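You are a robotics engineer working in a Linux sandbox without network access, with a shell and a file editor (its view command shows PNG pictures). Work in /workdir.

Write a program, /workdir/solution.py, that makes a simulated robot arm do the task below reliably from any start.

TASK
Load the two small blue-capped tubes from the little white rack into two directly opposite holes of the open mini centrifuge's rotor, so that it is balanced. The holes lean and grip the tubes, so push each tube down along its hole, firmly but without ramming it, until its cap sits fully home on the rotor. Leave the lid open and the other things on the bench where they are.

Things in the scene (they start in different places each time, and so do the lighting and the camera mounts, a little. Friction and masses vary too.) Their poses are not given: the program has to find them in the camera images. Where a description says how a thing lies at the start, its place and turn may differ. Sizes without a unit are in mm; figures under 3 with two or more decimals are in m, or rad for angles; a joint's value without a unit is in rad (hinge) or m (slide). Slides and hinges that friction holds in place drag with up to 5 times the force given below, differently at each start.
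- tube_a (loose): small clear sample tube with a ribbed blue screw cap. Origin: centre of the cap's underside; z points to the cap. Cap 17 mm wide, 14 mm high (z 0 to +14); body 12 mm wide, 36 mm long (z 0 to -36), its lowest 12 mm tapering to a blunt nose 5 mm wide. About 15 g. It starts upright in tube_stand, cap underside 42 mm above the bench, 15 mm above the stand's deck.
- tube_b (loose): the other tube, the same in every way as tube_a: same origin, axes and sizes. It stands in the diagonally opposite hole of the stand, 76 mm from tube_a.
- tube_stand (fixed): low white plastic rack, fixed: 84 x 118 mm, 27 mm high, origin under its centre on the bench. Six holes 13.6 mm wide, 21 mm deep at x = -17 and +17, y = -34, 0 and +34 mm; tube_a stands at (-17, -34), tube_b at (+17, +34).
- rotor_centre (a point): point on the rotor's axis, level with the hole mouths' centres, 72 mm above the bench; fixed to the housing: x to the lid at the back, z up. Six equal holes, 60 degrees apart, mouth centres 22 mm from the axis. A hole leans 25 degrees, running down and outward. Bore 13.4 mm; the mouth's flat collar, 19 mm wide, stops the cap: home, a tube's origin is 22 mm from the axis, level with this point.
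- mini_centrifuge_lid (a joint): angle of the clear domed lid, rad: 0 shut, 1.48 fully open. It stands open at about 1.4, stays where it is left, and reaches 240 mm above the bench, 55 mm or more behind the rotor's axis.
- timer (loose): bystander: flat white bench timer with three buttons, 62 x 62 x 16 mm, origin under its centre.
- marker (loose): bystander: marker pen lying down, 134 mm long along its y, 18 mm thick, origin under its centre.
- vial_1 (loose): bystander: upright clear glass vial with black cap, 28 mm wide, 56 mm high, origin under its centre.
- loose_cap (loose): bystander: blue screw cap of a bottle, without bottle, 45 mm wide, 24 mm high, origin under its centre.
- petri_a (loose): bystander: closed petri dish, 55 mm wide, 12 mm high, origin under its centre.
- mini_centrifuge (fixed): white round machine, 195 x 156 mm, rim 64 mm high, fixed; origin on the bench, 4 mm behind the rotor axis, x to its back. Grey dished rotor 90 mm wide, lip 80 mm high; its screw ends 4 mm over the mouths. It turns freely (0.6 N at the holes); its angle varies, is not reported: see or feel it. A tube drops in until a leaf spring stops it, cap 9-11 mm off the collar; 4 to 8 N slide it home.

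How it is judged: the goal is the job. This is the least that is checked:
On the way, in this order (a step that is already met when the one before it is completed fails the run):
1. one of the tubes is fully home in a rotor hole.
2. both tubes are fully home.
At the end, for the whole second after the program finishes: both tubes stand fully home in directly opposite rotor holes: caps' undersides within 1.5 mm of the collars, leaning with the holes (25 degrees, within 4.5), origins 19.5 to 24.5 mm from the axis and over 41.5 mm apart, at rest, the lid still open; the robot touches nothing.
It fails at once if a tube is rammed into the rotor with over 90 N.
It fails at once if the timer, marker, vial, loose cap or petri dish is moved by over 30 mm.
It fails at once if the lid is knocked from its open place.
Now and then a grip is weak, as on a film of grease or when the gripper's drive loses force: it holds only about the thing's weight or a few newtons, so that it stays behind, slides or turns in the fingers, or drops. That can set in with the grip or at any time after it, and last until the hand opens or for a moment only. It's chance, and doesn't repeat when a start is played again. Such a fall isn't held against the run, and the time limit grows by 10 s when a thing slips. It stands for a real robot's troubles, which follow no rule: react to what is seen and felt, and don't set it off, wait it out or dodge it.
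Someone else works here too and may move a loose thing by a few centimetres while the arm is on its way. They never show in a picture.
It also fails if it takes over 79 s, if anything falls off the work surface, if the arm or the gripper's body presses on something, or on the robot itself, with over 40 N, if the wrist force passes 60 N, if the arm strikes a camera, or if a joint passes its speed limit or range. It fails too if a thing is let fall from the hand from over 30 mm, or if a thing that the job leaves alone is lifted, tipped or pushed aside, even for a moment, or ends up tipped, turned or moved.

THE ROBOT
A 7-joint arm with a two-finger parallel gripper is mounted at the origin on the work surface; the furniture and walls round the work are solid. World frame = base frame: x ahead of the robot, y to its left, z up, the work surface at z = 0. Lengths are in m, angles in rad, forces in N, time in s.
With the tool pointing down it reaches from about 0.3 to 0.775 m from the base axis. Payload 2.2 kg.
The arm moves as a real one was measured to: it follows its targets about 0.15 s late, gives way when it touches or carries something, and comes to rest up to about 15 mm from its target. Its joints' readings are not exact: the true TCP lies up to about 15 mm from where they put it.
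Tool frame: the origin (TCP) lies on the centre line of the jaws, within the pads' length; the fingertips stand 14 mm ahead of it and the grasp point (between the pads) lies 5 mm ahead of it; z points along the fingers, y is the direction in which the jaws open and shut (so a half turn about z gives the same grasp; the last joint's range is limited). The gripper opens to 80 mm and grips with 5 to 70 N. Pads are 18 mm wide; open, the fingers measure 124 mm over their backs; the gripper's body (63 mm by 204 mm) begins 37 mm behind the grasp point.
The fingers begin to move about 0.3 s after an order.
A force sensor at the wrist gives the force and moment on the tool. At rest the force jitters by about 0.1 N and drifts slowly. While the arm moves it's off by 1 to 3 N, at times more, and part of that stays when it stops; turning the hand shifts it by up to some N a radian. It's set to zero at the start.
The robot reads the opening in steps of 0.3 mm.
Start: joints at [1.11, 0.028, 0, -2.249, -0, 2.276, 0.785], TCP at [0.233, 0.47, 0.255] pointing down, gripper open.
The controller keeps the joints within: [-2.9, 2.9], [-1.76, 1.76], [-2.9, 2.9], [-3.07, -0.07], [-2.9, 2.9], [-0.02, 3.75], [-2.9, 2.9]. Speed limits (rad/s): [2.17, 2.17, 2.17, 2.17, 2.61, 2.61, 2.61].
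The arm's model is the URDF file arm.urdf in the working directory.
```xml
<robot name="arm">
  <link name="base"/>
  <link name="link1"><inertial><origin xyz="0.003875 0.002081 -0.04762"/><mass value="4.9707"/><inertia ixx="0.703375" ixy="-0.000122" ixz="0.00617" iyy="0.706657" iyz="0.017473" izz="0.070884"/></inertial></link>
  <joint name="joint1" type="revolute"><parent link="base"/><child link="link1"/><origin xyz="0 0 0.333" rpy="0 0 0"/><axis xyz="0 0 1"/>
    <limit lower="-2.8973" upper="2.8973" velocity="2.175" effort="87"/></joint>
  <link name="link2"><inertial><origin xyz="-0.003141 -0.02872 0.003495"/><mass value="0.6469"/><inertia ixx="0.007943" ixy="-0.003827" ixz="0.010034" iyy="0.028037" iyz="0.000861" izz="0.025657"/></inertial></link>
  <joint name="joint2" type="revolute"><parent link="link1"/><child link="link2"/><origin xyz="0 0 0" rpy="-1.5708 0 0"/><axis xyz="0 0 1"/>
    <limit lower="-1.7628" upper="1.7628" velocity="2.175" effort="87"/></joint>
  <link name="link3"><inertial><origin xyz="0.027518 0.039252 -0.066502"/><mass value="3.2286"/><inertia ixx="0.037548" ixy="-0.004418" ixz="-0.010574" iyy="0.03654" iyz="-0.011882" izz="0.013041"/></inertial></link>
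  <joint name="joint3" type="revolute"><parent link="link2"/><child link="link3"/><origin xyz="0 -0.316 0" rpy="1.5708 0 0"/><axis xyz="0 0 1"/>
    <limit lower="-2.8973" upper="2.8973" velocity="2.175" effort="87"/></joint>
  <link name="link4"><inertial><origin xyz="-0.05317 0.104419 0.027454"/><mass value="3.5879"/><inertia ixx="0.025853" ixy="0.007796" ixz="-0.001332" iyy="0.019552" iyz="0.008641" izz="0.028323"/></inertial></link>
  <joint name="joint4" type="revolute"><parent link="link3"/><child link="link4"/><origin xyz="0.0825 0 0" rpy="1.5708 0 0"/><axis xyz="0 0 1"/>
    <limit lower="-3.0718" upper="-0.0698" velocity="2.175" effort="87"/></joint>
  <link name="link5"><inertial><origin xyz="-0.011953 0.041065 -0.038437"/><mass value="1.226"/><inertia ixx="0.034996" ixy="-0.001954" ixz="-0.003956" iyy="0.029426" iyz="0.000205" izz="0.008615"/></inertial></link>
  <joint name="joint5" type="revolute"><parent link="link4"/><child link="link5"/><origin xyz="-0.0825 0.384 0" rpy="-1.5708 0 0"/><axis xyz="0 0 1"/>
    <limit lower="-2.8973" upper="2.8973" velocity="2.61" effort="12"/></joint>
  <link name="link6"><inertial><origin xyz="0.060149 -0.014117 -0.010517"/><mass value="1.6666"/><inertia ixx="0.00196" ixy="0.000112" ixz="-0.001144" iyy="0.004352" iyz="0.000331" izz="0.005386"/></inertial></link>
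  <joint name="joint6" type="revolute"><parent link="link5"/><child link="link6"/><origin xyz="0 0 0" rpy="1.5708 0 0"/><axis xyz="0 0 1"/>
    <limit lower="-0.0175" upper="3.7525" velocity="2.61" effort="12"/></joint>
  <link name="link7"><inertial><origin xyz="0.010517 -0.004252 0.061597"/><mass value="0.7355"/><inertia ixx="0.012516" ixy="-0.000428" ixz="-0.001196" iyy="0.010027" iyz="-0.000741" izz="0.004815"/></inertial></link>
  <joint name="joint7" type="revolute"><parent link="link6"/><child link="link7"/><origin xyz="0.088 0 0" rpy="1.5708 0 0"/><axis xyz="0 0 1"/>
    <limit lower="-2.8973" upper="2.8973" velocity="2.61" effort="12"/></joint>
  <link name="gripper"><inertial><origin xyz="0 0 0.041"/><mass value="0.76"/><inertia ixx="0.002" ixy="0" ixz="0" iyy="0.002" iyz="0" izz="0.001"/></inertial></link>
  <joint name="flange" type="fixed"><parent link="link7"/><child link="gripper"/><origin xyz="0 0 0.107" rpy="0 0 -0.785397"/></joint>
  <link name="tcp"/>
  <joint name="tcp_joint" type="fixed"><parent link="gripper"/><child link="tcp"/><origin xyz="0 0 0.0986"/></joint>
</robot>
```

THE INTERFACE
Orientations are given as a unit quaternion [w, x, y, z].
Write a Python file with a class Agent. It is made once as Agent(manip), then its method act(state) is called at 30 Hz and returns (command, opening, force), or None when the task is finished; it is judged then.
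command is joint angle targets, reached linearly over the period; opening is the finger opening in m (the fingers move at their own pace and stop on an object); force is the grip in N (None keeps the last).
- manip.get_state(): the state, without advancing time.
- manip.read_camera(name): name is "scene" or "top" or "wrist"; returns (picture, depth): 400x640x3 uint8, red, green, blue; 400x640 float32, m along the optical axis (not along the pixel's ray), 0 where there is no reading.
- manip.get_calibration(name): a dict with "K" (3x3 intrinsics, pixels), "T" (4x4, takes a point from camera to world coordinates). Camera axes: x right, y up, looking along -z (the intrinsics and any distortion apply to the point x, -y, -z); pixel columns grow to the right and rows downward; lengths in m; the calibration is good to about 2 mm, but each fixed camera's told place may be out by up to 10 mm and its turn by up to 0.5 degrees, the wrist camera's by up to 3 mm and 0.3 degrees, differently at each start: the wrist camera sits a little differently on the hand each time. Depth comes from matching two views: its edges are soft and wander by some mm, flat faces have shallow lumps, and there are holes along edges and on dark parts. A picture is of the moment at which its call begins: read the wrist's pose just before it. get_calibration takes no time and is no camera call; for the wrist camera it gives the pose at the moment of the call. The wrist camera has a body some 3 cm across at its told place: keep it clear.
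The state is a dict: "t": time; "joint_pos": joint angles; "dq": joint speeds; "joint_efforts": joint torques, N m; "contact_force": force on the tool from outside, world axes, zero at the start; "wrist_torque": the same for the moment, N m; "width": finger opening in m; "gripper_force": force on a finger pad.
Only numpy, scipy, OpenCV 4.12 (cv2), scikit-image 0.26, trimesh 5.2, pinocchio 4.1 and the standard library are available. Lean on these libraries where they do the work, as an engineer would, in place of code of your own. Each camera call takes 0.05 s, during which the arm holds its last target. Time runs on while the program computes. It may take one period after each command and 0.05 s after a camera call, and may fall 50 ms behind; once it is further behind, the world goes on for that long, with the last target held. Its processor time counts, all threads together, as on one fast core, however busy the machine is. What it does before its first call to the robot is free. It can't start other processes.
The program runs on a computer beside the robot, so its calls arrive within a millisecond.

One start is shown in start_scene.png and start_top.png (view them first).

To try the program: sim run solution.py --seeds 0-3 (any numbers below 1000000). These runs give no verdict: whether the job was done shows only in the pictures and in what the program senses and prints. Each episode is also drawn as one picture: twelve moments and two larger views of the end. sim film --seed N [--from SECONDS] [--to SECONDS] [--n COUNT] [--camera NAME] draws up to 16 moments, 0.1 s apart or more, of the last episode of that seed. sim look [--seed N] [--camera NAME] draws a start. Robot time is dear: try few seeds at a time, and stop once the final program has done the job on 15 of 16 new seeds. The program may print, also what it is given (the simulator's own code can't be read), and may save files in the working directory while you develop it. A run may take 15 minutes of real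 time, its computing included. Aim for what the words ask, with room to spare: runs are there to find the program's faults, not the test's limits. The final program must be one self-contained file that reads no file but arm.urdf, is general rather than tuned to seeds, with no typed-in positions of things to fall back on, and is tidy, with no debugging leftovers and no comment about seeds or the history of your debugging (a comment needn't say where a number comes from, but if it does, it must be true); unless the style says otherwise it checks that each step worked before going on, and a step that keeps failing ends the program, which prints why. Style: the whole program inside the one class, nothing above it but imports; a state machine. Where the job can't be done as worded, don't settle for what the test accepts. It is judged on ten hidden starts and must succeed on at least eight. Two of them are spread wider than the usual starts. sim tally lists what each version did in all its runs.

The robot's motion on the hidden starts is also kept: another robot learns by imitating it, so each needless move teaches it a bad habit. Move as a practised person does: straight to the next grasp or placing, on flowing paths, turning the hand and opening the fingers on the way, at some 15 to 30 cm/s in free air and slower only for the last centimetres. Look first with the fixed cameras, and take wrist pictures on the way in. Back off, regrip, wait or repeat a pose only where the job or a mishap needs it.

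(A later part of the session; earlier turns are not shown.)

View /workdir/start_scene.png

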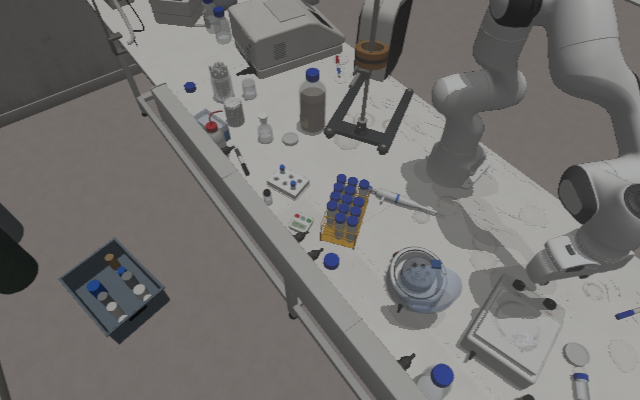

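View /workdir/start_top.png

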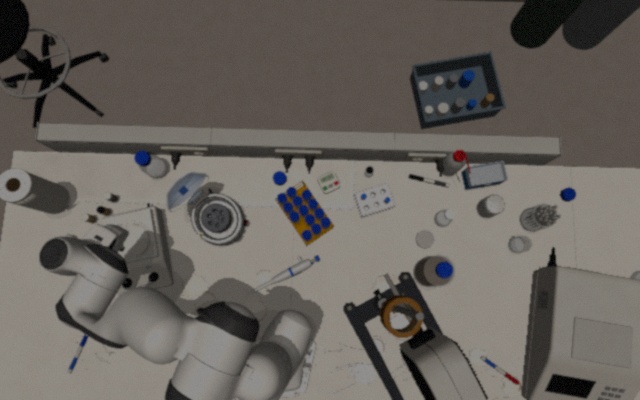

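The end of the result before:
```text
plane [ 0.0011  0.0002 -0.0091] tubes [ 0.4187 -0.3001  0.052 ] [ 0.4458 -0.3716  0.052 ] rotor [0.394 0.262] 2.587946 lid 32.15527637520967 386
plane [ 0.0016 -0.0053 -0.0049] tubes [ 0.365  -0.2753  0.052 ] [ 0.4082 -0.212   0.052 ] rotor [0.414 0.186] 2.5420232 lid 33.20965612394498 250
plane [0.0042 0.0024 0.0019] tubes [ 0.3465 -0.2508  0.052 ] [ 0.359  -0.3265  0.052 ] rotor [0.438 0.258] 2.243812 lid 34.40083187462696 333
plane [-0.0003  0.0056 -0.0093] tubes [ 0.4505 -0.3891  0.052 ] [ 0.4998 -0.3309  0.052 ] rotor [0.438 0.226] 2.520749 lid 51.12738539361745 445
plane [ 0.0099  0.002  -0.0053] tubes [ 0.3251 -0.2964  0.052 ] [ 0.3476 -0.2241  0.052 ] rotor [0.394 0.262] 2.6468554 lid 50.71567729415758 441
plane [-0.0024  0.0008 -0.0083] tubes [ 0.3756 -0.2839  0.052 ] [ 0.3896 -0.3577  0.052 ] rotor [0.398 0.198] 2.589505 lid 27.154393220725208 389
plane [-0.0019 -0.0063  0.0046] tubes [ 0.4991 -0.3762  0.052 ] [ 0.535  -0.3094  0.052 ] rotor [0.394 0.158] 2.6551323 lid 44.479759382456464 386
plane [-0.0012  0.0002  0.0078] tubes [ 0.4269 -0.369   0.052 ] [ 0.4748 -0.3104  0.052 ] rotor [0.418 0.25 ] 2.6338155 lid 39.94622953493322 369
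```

```bash
cd /workdir; cat dev/base.py dev/p1.py > dev/r.py; time sim run dev/r.py --seeds 0-1; ls data pics
```

```text
seed 0: ran (28.9 s)
  peaks (forces smoothed over 0.04 s; joint_speed as a share of its limit): {'wrist_N': 2.43, 'joint_speed': 1.0}
  printed:
    plane [ 0.0006 -0.0004  0.0075] tubes [ 0.4237 -0.3678  0.052 ] [ 0.4719 -0.3094  0.052 ] rotor [0.414 0.25 ] 2.6386852 lid 39.950558161383 412
seed 1: ran (28.9 s)
  peaks (forces smoothed over 0.04 s; joint_speed as a share of its limit): {'wrist_N': 1.26, 'joint_speed': 1.0}
  printed:
    plane [-0.0004  0.0063 -0.0092] tubes [ 0.4511 -0.39    0.052 ] [ 0.4998 -0.3316  0.052 ] rotor [0.434 0.218] 2.4125738 lid 50.38133993916896 386
seed 0 drawn, picture: /workdir/pics/film_10_0.png
seed 1 drawn, picture: /workdir/pics/film_10_1.png
2 run
data:
p1_1845751.pkl
p1_1897459.pkl
start_1632612.pkl
start_1692725.pkl
start_1743535.pkl
start_1845751.pkl
start_1848894.pkl
start_1875854.pkl
start_1891384.pkl
start_1897459.pkl

pics:
d.png
film_10_0.png
film_10_1.png
h.png
sc.png
tops.png

real	1m38.810s
user	0m0.096s
sys	0m0.017s
```

```bash
cd /workdir; cat > dev/view2.py <<'E'
from c import *
from base import Base
class A(Base):
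    def run(s): yield
a=A(None)
for n,f in enumerate(sorted(glob.glob('data/p1_*'))):
    log,pics=pickle.load(open(f,'rb'))
    cv2.imwrite('pics/w%d.png'%n,grid([p[2][...,::-1] for p in pics[:9]],3))
for t,q,c,st in log[::5]:
    print('%.2f'%t,'eq',np.round((st['joint_pos']-c)*1000,1),'ex',np.round((a.fk(st['joint_pos'])-a.fk(q))[:3,3]*1000,1),'F',np.round(st['contact_force'],1),round(st['width'],4))
E
python dev/view2.py
```

View /workdir/pics/w1.png

View /workdir/pics/film_10_0.png

```text
0.05 eq [-0.1  1.4  0.1  2.5  0.  -4.2  0. ] ex [-0.  0. -0.] F [0. 0. 0.] 0.0806
0.22 eq [ 1.   3.1  0.1  4.4  0.  -4.7  8.4] ex [-0.3  0.7 -0.1] F [-0.2  0.2  0.1] 0.0806
0.38 eq [ 6.4 10.8  0.1 13.1  0.  -6.9 47.6] ex [-1.7  4.1 -0.6] F [-0.2 -0.1  0. ] 0.0803
0.55 eq [ 17.7  25.    0.1  29.7   0.  -11.5 113.1] ex [-4.9 10.7 -1.2] F [-0.5  0.5 -0.5] 0.08
0.72 eq [ 28.4  47.5  -1.2  52.4  -0.  -18.6 183.4] ex [-6.3 18.1 -3.6] F [-1.1 -0.  -0.2] 0.08
0.88 eq [ 37.3  68.   -3.3  73.9   0.  -27.6 254.4] ex [-6.1 24.3 -5.2] F [-1.1 -0.1 -0.7] 0.08
1.05 eq [ 47.6  78.   -4.7  87.2   0.  -37.5 323.2] ex [-7.3 28.8 -4.6] F [-0.6  0.8  0.3] 0.08
1.22 eq [ 57.9  82.5  -6.2  93.3   0.  -44.2 382.6] ex [-8.5 31.9 -3.7] F [ 0.3  0.9 -1. ] 0.08
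1.38 eq [ 66.9  84.5  -7.7  93.1   0.  -43.8 427.1] ex [-9.  33.9 -3.6] F [-0.3  1.9  0.3] 0.08
1.55 eq [ 74.1  82.9  -9.1  88.3  -0.  -41.8 453.4] ex [-9.2 34.5 -3.7] F [-1.5  1.   0.4] 0.08
1.72 eq [ 78.   77.  -10.1  79.6  -0.  -39.8 458.7] ex [-9.1 33.4 -3.5] F [-0.8  1.3 -0.2] 0.08
1.88 eq [ 77.9  67.9 -10.6  68.4   0.  -37.9 442. ] ex [-8.7 30.9 -3.3] F [-0.9 -1.1 -0.4] 0.08
2.05 eq [ 73.4  57.4 -10.8  56.6   0.  -36.5 404.2] ex [-8.1 27.1 -3.2] F [ 0.2 -0.8  0.4] 0.08
2.22 eq [ 64.9  47.5 -10.8  45.8   0.  -35.4 348. ] ex [-7.  22.5 -3.2] F [-2.6 -2.5  0.5] 0.08
2.38 eq [ 53.6  39.3 -10.8  37.    0.  -34.4 278.4] ex [-5.7 17.3 -3.3] F [-1.9 -2.5 -0.7] 0.08
2.55 eq [ 40.9  33.3 -10.8  30.6  -0.  -33.4 202.4] ex [-4.1 12.1 -3.4] F [-1.3 -1.9  0. ] 0.08
2.72 eq [ 28.8  29.6 -10.8  26.3  -0.  -32.5 128.6] ex [-2.5  7.3 -3.6] F [-0.7 -0.9 -1. ] 0.08
2.88 eq [ 19.3  27.4 -10.8  23.6  -0.  -31.7  67.4] ex [-1.2  3.7 -3.7] F [-0.8 -2.6  0.1] 0.08
3.05 eq [ 14.7  26.3 -10.8  22.3  -0.  -31.3  30.7] ex [-0.6  2.  -3.8] F [-0.9 -2.2  0.1] 0.08
3.22 eq [ 14.5  26.1 -10.8  22.1   0.  -31.1  20.4] ex [-0.6  1.9 -3.8] F [-0.9 -2.1  0.1] 0.08
3.38 eq [ 14.5  26.1 -10.8  22.1  -0.  -31.1  18.6] ex [-0.6  1.9 -3.8] F [-1.  -1.9 -0.1] 0.08
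3.55 eq [ 14.5  26.1 -10.8  22.1  -0.  -31.1  18.2] ex [-0.6  1.9 -3.8] F [-1.  -1.9 -0. ] 0.08
3.72 eq [ 14.5  26.1 -10.8  22.1   0.  -31.1  18.1] ex [-0.6  1.9 -3.8] F [-1.1 -1.8 -0.1] 0.08
3.88 eq [ 14.5  26.1 -10.8  22.1   0.  -31.1  18.1] ex [-0.6  1.9 -3.8] F [-1.  -1.9 -0. ] 0.08
4.10 eq [ 14.5  26.  -10.8  22.1  -0.  -31.1  18.1] ex [-0.6  1.9 -3.8] F [-1.  -1.9 -0.1] 0.08
4.27 eq [ 14.2  21.9 -10.8  24.3  -1.5 -43.   19. ] ex [-1.5  1.2 -2.3] F [-0.9 -1.9  0. ] 0.08
4.43 eq [ 13.2   4.1 -10.8  30.3  -8.3 -83.8  22.6] ex [-4.6 -1.6  3.5] F [-1.2 -1.7  0. ] 0.08
4.60 eq [  10.5  -31.3  -10.8   30.3  -22.8 -137.    30.6] ex [-9.5 -6.2 12.1] F [-0.8 -1.8  0.4] 0.08
4.77 eq [   5.3  -67.   -10.7   23.3  -47.8 -178.3   44.9] ex [-13.3 -10.7  18.4] F [-2.  -3.3  0.7] 0.08
4.93 eq [  -4.2  -85.9   -8.3   13.7  -72.  -192.9   62.2] ex [-14.7 -12.4  19.5] F [-0.3 -1.2  0.5] 0.08
5.10 eq [ -17.9  -84.9   -3.7    4.3  -99.8 -176.7   84. ] ex [-13.3 -11.8  16.5] F [-2.1 -1.8 -1.3] 0.08
5.27 eq [ -24.7  -63.9   -2.4   -1.8 -118.4 -133.3   99.6] ex [-10.1  -8.9  10.4] F [-0.2 -3.1 -0.3] 0.08
5.43 eq [-19.7 -31.9  -2.3  -5.5 -94.2 -75.7  80.9] ex [-7.2 -6.   2.4] F [-0.9 -2.  -0.6] 0.08
5.60 eq [ -9.   -7.9  -2.3  -5.9 -46.4 -33.8  42.4] ex [-5.3 -4.1 -3. ] F [-1.1 -1.9 -0.4] 0.08
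5.77 eq [ -6.   -4.   -2.3  -4.4 -31.9 -25.8  30.8] ex [-4.3 -3.3 -3.2] F [-0.7 -2.1 -0.2] 0.08
5.93 eq [ -6.   -4.   -2.3  -3.6 -30.5 -25.8  30. ] ex [-4.  -3.1 -2.9] F [-0.8 -1.8 -0.3] 0.08
6.10 eq [ -6.   -4.   -2.3  -3.6 -30.4 -25.8  30. ] ex [-4.  -3.1 -2.9] F [-0.9 -1.8 -0.3] 0.08
6.27 eq [ -6.   -4.   -2.3  -3.6 -30.4 -25.8  30. ] ex [-4.  -3.1 -2.9] F [-0.9 -2.  -0.4] 0.08
6.43 eq [ -6.   -4.   -2.3  -3.5 -30.4 -25.8  30. ] ex [-4.  -3.1 -2.9] F [-1.  -1.9 -0.3] 0.08
6.65 eq [ -6.6  -4.4  -2.6  -3.9 -33.4 -28.4  33. ] ex [-4.  -3.1 -2.9] F [-0.9 -1.9 -0.3] 0.08
6.82 eq [ -9.2  -6.4  -3.7  -5.6 -46.  -38.9  45.4] ex [-3.6 -3.  -2.6] F [-1.  -2.1 -0.5] 0.08
6.98 eq [ -8.3  -8.4  -4.9  -6.2 -43.9 -38.1  43.3] ex [-2.  -1.9 -1. ] F [-1.  -1.9 -0.1] 0.08
7.15 eq [ -5.9 -10.4  -5.3  -6.6 -37.1 -34.1  36.6] ex [-0.9 -0.7  0.4] F [-0.9 -1.7  0.1] 0.08
7.32 eq [ -4.6 -12.3  -5.1  -7.5 -32.3 -31.3  31.6] ex [-0.5 -0.2  0.9] F [-0.8 -2.  -0.5] 0.08
7.48 eq [ -4.1 -12.9  -5.1  -8.3 -30.4 -29.6  29.3] ex [-0.3 -0.1  0.7] F [-0.8 -2.  -0.5] 0.08
7.65 eq [ -3.7 -11.9  -5.3  -8.2 -29.5 -28.6  28.2] ex [-0.2 -0.1  0.2] F [-0.9 -2.  -0.5] 0.08
7.82 eq [ -3.2 -10.3  -5.5  -7.3 -28.6 -28.1  27.1] ex [ 0.   0.1 -0.1] F [-0.7 -1.7 -0.5] 0.08
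7.98 eq [ -2.7  -9.3  -5.7  -6.6 -27.7 -27.5  25.9] ex [ 0.1  0.2 -0.2] F [-0.7 -2.  -0.4] 0.08
8.20 eq [ -2.3  -8.9  -5.9  -6.4 -27.1 -27.2  25.2] ex [ 0.1  0.2 -0.2] F [-0.7 -1.8 -0.4] 0.08
8.37 eq [ -9.  -19.6  -5.9  -8.9 -58.3 -42.7  50. ] ex [-1.  -0.8  1.9] F [-0.7 -1.9 -0.4] 0.08
8.53 eq [ -38.9  -55.7   -4.3  -23.9 -189.6  -84.5  158.2] ex [-4.3 -3.9  8.5] F [-0.8 -1.6 -0.3] 0.08
8.70 eq [ -84.5  -98.6   -2.2  -76.6 -447.9  -96.8  417.1] ex [-8.3 -7.8 14.4] F [-1.2 -2.9  0.5] 0.08
8.87 eq [ -70.6 -110.7    0.1 -131.1 -538.1  -63.5  771.4] ex [-10.2  -9.3  14.6] F [-2.2 -2.3 -1.6] 0.08
9.03 eq [ -21.3  -75.     0.2 -102.9 -335.7  -37.9  967.5] ex [-9.7 -5.9  8.5] F [-1.5 -2.5  2.1] 0.08
9.20 eq [  -6.4  -25.8    0.2  -41.4 -108.   -30.8  994. ] ex [-6.9 -3.  -1.1] F [-1.3 -1.8 -1.1] 0.08
9.37 eq [ -6.4  -5.    0.2 -14.2 -34.8 -28.7 994.2] ex [-3.9 -1.5 -4.5] F [-1.1 -0.9 -0.5] 0.08
9.53 eq [ -6.4  -4.1   0.2 -10.7 -22.5 -27.9 994.2] ex [-3.4 -1.3 -4.3] F [-1.3 -1.1 -0.5] 0.08
9.70 eq [ -6.5  -4.1   0.2 -10.6 -20.5 -27.8 994.2] ex [-3.5 -1.4 -4.3] F [-1.4 -1.2 -0.3] 0.08
9.87 eq [ -6.4  -4.1   0.3 -10.6 -20.3 -27.9 994.2] ex [-3.5 -1.4 -4.3] F [-1.5 -1.2 -0.4] 0.08
10.08 eq [ -4.5   0.6   0.2   7.   76.6 -26.8 898.9] ex [-3.5 -1.5 -4.3] F [-1.4 -1.1 -0.3] 0.08
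10.25 eq [ 37.8  26.8  -0.1  84.3 528.8  -8.4 428.9] ex [-0.8  0.9 -2.9] F [-3.4 -0.9 -0.3] 0.08
10.42 eq [122.6  53.4  -5.8  74.1 805.8  90.2 -99.2] ex [ 7.7  2.1 -3.2] F [-1.3  1.3  1. ] 0.08
10.58 eq [  67.    52.2   -7.1  -12.3  575.6  189.3 -191.5] ex [ 14.8 -10.7  -9.7] F [-1.2 -4.4 -0.6] 0.08
10.75 eq [ 25.1  27.3  -6.8 -26.3 202.5 141.4 -77.1] ex [11.2  5.5 -5.2] F [-0.4 -2.4  1.6] 0.08
10.92 eq [ 23.   12.4  -6.2 -15.8  54.6  65.7 -25.8] ex [ 2.9 11.8 -3.3] F [-0.6 -1.8 -0.2] 0.08
11.08 eq [ 12.9  12.1  -6.2  -8.6  27.9  36.7 -25.5] ex [ 3.3  8.1 -4. ] F [-0.8 -2.4 -0.6] 0.08
11.25 eq [ 11.3  12.1  -6.2  -8.1  23.5  33.6 -25.5] ex [ 3.3  7.4 -4.2] F [-1.  -2.  -0.3] 0.08
11.42 eq [ 11.3  12.1  -6.2  -8.2  22.8  33.4 -25.5] ex [ 3.2  7.4 -4.2] F [-1.1 -2.  -0.3] 0.08
11.58 eq [ 11.3  12.1  -6.2  -8.2  22.7  33.4 -25.5] ex [ 3.2  7.4 -4.2] F [-1.1 -2.  -0.3] 0.08
11.80 eq [ 11.3  11.8  -6.2  -7.5  22.6  32.3 -25.3] ex [ 3.4  7.5 -4. ] F [-1.  -1.9 -0.2] 0.08
11.97 eq [ 11.6   9.1  -6.2  -2.6  21.5  24.6 -23.9] ex [ 4.6  8.5 -1.8] F [-1.  -1.9 -0.3] 0.08
12.13 eq [ 12.2   3.7  -6.2   6.5  19.3   8.8 -21. ] ex [ 6.6 10.3  2.1] F [-0.8 -1.9 -0.3] 0.0709
12.30 eq [ 12.6  -1.   -6.2  11.6  16.7  -7.2 -17.7] ex [ 6.9 11.   4.3] F [-1.  -1.6 -0.1] 0.0544
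12.47 eq [ 11.9  -0.6  -6.2  10.6  14.8 -18.1 -15.3] ex [4.7 9.3 2.5] F [-1.3 -1.2  0.1] 0.0376
12.63 eq [ 11.    2.5  -6.2   8.5  14.2 -21.2 -14.6] ex [ 2.9  7.8 -0. ] F [-1.2 -1.7  0.1] 0.0212
12.80 eq [ 10.9   3.8  -6.2   7.6  14.2 -21.2 -14.6] ex [ 2.3  7.3 -0.9] F [-0.8 -1.7 -0. ] 0.0171
12.97 eq [ 10.8   3.8  -6.2   7.6  14.2 -21.2 -14.6] ex [ 2.3  7.3 -0.9] F [-0.7 -1.9  0.1] 0.0171
13.13 eq [ 10.9   3.8  -6.2   7.6  14.2 -21.2 -14.6] ex [ 2.3  7.3 -0.9] F [-0.8 -1.8  0.1] 0.0171
13.30 eq [ 10.8   3.8  -6.2   7.6  14.2 -21.2 -14.6] ex [ 2.3  7.3 -0.9] F [-0.7 -1.9 -0.1] 0.0171
13.52 eq [ 11.    7.3  -6.2   9.1  14.5 -19.1 -14.7] ex [ 2.6  7.5 -1.9] F [-0.8 -1.8  0.1] 0.0171
13.68 eq [ 13.6  53.9  -6.2  27.4  18.2   9.1 -16.2] ex [  6.4  10.7 -14.3] F [-0.7 -1.8  0. ] 0.0171
13.85 eq [ 18.1 149.9  -6.2  61.6  25.2  78.5 -18.1] ex [ 16.4  18.1 -38.6] F [-1.3 -1.8 -0.9] 0.0108
14.02 eq [ 20.5 208.2  -6.2  75.4  28.9 137.4 -18.6] ex [ 25.6  24.6 -50.6] F [-1.7 -1.8 -0.8] 0.0007
14.18 eq [ 18.  171.8  -6.2  61.3  26.4 115.8 -17.8] ex [ 25.1  24.3 -38. ] F [-1.3 -1.1  0.4] 0.0003
14.35 eq [ 13.5  78.4  -6.2  32.3  22.8  52.3 -17.4] ex [ 15.7  17.9 -13.4] F [-0.8 -1.9  0.8] 0.0003
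14.52 eq [ 11.3  14.6  -6.2   7.4  20.5  16.1 -17.3] ex [ 6.9 12.3  0.4] F [-1.1 -1.8  1. ] 0.0003
14.68 eq [ 11.2   8.4  -6.2  -0.5  19.8  15.2 -17.4] ex [ 4.4 10.8 -0.4] F [-1.  -1.9 -0.3] 0.0003
14.90 eq [ 13.    9.3  -6.2  -0.1  19.6  15.2 -16.5] ex [ 4.1 11.5 -0.5] F [-0.9 -1.9 -0.2] 0.0003
15.07 eq [28.2 17.4 -6.2  8.5 18.8 16.1 -8.4] ex [ 3.6 18.5 -0.3] F [-1.1 -1.5  0.2] 0.0003
15.23 eq [59.  37.1 -6.2 26.  15.4 18.8 13.7] ex [ 3.4 32.4 -1. ] F [-0.8 -0.9 -0.4] 0.0097
15.40 eq [98.5 63.8 -6.3 44.9  8.8 24.4 50.8] ex [ 4.6 48.9 -3.4] F [-0.9 -1.2  0.7] 0.0262
15.57 eq [141.5  73.5  -8.9  49.    4.4  31.9  78.2] ex [ 6.5 63.3 -4.4] F [-0.5 -1.6 -0.1] 0.039
15.73 eq [182.   52.  -15.2  29.5   0.9  33.3  98.6] ex [ 7.  73.  -3.3] F [ 1.  -0.5  0.6] 0.04
15.90 eq [207.2   3.  -20.5 -12.2   0.6  32.2 106.3] ex [ 5.8 78.6 -1.1] F [-0.2 -0.8 -0.6] 0.04
16.07 eq [206.1 -64.8 -23.5 -75.1   5.   38.  101.9] ex [ 1.2 79.6  1.4] F [ 0.2 -2.5  0.4] 0.04
16.23 eq [ 184.  -131.5  -24.  -138.7    9.    50.2  153.1] ex [-4.5 78.6  6.3] F [-1.5 -2.2 -1.7] 0.04
16.40 eq [ 150.  -156.   -24.  -170.6   12.7   63.9  186.4] ex [-5.4 72.7  9.2] F [-3.5 -2.8  1.3] 0.04
16.57 eq [ 113.1 -142.2  -24.  -172.1   14.3   75.9  200.2] ex [-3.9 60.8  7.5] F [-2.3 -1.6  0.2] 0.04
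16.73 eq [  81.  -110.3  -24.  -149.4   14.6   78.3  203.4] ex [-1.2 45.5  3.8] F [-1.2 -0.3  0.1] 0.04
16.90 eq [  55.3  -73.9  -23.9 -111.4   14.3   69.5  202.7] ex [ 1.8 29.2  0.7] F [ 0.  -1.6 -0.1] 0.04
17.07 eq [ 35.5 -39.3 -22.8 -68.5  13.9  54.5 201.7] ex [ 4.9 14.5 -1.5] F [-1.3 -2.9  0.1] 0.04
17.23 eq [ 22.1 -13.1 -20.3 -33.8  13.8  40.3 201.5] ex [ 7.7  4.5 -3. ] F [-1.1 -1.9 -0.2] 0.04
17.40 eq [ 18.3  -3.4 -18.5 -20.3  13.9  33.2 201.5] ex [ 9.3  1.7 -3.6] F [-1.6 -1.4 -0.2] 0.04
17.57 eq [ 18.3  -3.1 -17.3 -19.5  13.9  31.8 201.5] ex [ 9.8  2.2 -3.5] F [-1.6 -1.  -0.5] 0.04
17.73 eq [ 18.2  -3.1 -17.3 -19.5  13.9  31.7 201.5] ex [ 9.8  2.3 -3.5] F [-1.6 -1.3 -0.4] 0.04
17.90 eq [ 18.3  -3.1 -17.3 -19.5  13.9  31.7 201.5] ex [ 9.8  2.3 -3.6] F [-1.7 -1.2 -0.3] 0.04
18.07 eq [ 18.2  -3.1 -17.3 -19.5  13.8  31.7 201.5] ex [ 9.8  2.3 -3.5] F [-1.7 -1.2 -0.2] 0.04
18.23 eq [ 18.2  -3.1 -17.3 -19.5  13.9  31.7 201.5] ex [ 9.8  2.3 -3.5] F [-1.6 -1.4 -0.3] 0.04
18.45 eq [ 18.2  -5.4 -17.3 -18.8  13.9  28.6 201.5] ex [ 9.8  2.3 -2.2] F [-1.7 -1.3 -0.3] 0.04
18.62 eq [ 18.2 -22.6 -17.3 -13.5  13.9   5.6 201.5] ex [9.7 2.3 7.6] F [-1.7 -1.   0.2] 0.04
18.78 eq [ 18.  -46.2 -17.3  -5.7  13.9 -37.6 201.5] ex [ 8.4  3.3 20.1] F [-1.4 -1.   1.6] 0.04
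18.95 eq [ 17.5 -54.  -17.3  -0.5  13.9 -74.6 201.5] ex [ 5.7  5.  23.2] F [-1.4 -0.3  0. ] 0.04
19.12 eq [ 17.4 -35.5 -17.3   1.   13.9 -63.3 201.5] ex [ 5.6  4.3 14.4] F [-2.3 -1.7  0.7] 0.04
19.28 eq [ 17.4  -6.4 -17.3   1.2  13.9 -34.7 201.5] ex [5.6 3.8 0.5] F [-2.2 -1.  -1. ] 0.04
19.45 eq [ 17.4   4.4 -17.1   1.2  13.8 -21.8 201.5] ex [ 5.9  3.5 -4.4] F [-1.7 -0.8 -0.1] 0.04
19.62 eq [ 17.4   4.4 -17.    1.6  13.8 -20.5 201.5] ex [ 6.3  3.2 -4.2] F [-1.2 -0.9  0.2] 0.04
19.78 eq [ 17.4   4.4 -17.    1.6  13.8 -20.4 201.5] ex [ 6.3  3.2 -4.2] F [-1.1 -0.9  0.3] 0.04
19.95 eq [ 17.4   4.4 -17.    1.6  13.9 -20.4 201.5] ex [ 6.3  3.2 -4.1] F [-1.3 -0.9  0.3] 0.04
20.12 eq [ 17.4   4.4 -17.    1.6  13.8 -20.4 201.5] ex [ 6.3  3.2 -4.1] F [-1.3 -0.9  0.3] 0.04
20.28 eq [ 17.4   4.4 -17.    1.6  13.9 -20.4 201.5] ex [ 6.3  3.2 -4.1] F [-1.3 -0.9  0.3] 0.04
20.50 eq [ 25.6  10.1 -21.7   5.   30.8 -17.4 271.2] ex [ 6.3  3.2 -4.1] F [-1.2 -0.9  0.1] 0.04
20.67 eq [ 31.   17.3 -25.5   9.4  36.4 -13.5 358.3] ex [ 5.1  1.8 -4.1] F [-1.1 -0.9 -0.3] 0.04
20.83 eq [ 26.3  23.3 -24.   13.9  28.2  -9.6 445.4] ex [ 3.1 -1.  -3.6] F [-1.6 -1.1  0.2] 0.04
21.00 eq [ 20.3  25.5 -20.2  18.3  19.5  -5.8 532.5] ex [ 2.6 -2.6 -1.6] F [-1.7 -1.2  0.1] 0.04
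21.17 eq [ 18.1  26.7 -17.5  22.7  14.8  -1.9 619.6] ex [ 3.2 -2.8 -0. ] F [-1.2 -1.   0.2] 0.04
21.33 eq [ 17.2  29.4 -16.2  25.5  13.    1.9 706.8] ex [ 3.  -2.4 -0.1] F [-1.2 -1.   0.1] 0.04
21.50 eq [ 16.3  30.3 -15.1  23.7  11.5   5.8 793.9] ex [ 1.7 -1.3 -0.7] F [-1.4 -0.9 -0.3] 0.04
21.67 eq [ 15.3  28.6 -14.   20.   10.    9.6 881. ] ex [ 0.7 -0.5 -0.5] F [-1.3 -0.8 -0.3] 0.04
21.83 eq [ 14.3  26.1 -12.9  16.6   8.4  13.5 968.1] ex [ 0.3 -0.2  0. ] F [-1.1 -0.9  0. ] 0.04
22.00 eq [ 12.6  23.3 -12.7  12.4   8.1  15.6 984.2] ex [-1.  -0.1  0.2] F [-1.4 -1.   0.1] 0.04
22.17 eq [ 10.5  20.2 -12.6   7.3   8.1  17.6 982.1] ex [-2.8 -0.1  0.2] F [-1.4 -1.1 -0. ] 0.04
22.33 eq [ 10.5  20.2 -11.4   7.3   8.1  17.6 982.1] ex [-2.3  0.5  0.2] F [-1.1 -0.9  0. ] 0.04
22.50 eq [ 10.5  20.2 -11.1   7.3   8.1  17.6 982.1] ex [-2.2  0.6  0.2] F [-1.3 -1.   0. ] 0.04
22.67 eq [ 10.5  20.2 -11.1   7.3   8.1  17.6 982.1] ex [-2.2  0.6  0.2] F [-1.4 -1.1  0.1] 0.04
22.88 eq [ 10.2  20.6 -11.1   7.8   8.1  17.4 981.7] ex [-2.2  0.4  0.2] F [-1.3 -1.   0. ] 0.04
23.05 eq [  6.8  24.3 -11.   14.    8.1  14.9 978.3] ex [-2.2 -2.1  0.2] F [-1.6 -1.2  0.2] 0.04
23.22 eq [  6.5  24.7  -8.6  14.6   8.1  14.7 978. ] ex [-1.2 -1.2  0.2] F [-1.5 -0.9  0.1] 0.04
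23.38 eq [  6.5  24.7  -7.5  14.5   8.1  14.7 978. ] ex [-0.8 -0.8  0.2] F [-1.5 -1.1  0. ] 0.04
23.55 eq [  6.5  24.7  -7.5  14.6   8.1  14.7 978. ] ex [-0.8 -0.8  0.2] F [-1.5 -1.   0.1] 0.04
23.72 eq [  6.5  24.7  -7.5  14.6   8.1  14.7 978. ] ex [-0.8 -0.8  0.2] F [-1.6 -1.1  0. ] 0.04
23.93 eq [  6.5  28.5  -7.5  14.5   8.1  18.6 978. ] ex [-0.8 -0.7 -1.6] F [-1.4 -1.1 -0. ] 0.04
24.10 eq [  6.5  29.5  -7.5  14.5   8.1  21.1 978. ] ex [-0.6 -1.  -2. ] F [-1.4 -0.9 -0.2] 0.04
24.27 eq [  6.5  25.7  -7.5  14.5   8.1  20.3 978. ] ex [-0.2 -1.3  0.1] F [-1.1 -1.1  0.3] 0.04
24.43 eq [  6.5  25.   -7.5  14.1   8.1  19.8 978. ] ex [-0.3 -1.3  0.3] F [-1.4 -1.4  0.1] 0.04
24.60 eq [  6.5  25.   -7.5  13.7   8.1  19.8 978. ] ex [-0.4 -1.1  0.1] F [-1.4 -1.1  0. ] 0.04
24.82 eq [  7.2  26.   -7.5  15.5   8.1  19.1 978.7] ex [ 0.2 -1.1  0.1] F [-1.6 -1.1  0. ] 0.04
24.98 eq [  9.9  30.   -7.5  21.6   8.1  16.5 981.5] ex [ 2.4 -1.  -0. ] F [-1.5 -1.4  0.1] 0.04
25.15 eq [  9.8  28.3  -7.5  17.6   8.1  16.5 981.5] ex [ 1.2 -0.  -0.5] F [-1.5 -1.2 -0.1] 0.04
25.32 eq [  9.5  26.2  -7.5  15.6   8.1  16.5 981.5] ex [ 0.7  0.2 -0.1] F [-1.5 -1.2  0. ] 0.04
25.48 eq [  9.5  25.8  -7.5  15.4   8.1  16.5 981.5] ex [0.7 0.2 0. ] F [-1.4 -1.1  0. ] 0.04
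25.70 eq [  9.5  25.8  -7.5  15.2   8.1  16.5 981.5] ex [ 0.6  0.2 -0. ] F [-1.4 -1.1  0.1] 0.04
25.87 eq [ 12.6  22.3  -7.5   9.5   8.1  18.7 984.7] ex [ 0.6  2.5 -0. ] F [-1.3 -1.1  0.1] 0.04
26.03 eq [ 11.2  21.3  -7.5   8.    8.1  19.3 985.6] ex [-0.2  2.2 -0. ] F [-1.3 -1.3  0.4] 0.04
26.20 eq [  8.8  21.3  -7.5   8.    8.1  19.3 985.6] ex [-1.1  1.2 -0. ] F [-1.5 -1.4 -0.1] 0.04
26.37 eq [  8.7  21.3  -7.5   8.    8.1  19.3 985.6] ex [-1.1  1.2 -0. ] F [-1.4 -1.4 -0. ] 0.04
26.53 eq [  8.7  21.3  -7.5   8.    8.1  19.3 985.5] ex [-1.1  1.2 -0. ] F [-1.4 -1.2 -0. ] 0.04
26.75 eq [  8.7  18.8  -7.5   8.1   8.1  16.8 985.6] ex [-1.1  1.2  1.2] F [-1.4 -1.2 -0. ] 0.04
26.92 eq [  8.7  15.   -7.5   8.1   8.1  12.9 985.5] ex [-1.1  1.2  3. ] F [-1.4 -1.2 -0.1] 0.04
27.08 eq [  8.7  15.   -7.5   7.8   8.1  12.9 985.6] ex [-1.2  1.2  2.9] F [-1.3 -1.3 -0.1] 0.04
27.25 eq [  8.7  15.   -7.5   7.7   8.1  12.9 985.6] ex [-1.3  1.3  2.8] F [-1.3 -1.2 -0.2] 0.04
27.42 eq [  8.7  15.   -7.5   7.7   8.1  12.9 985.6] ex [-1.3  1.3  2.8] F [-1.3 -1.2 -0. ] 0.04
```

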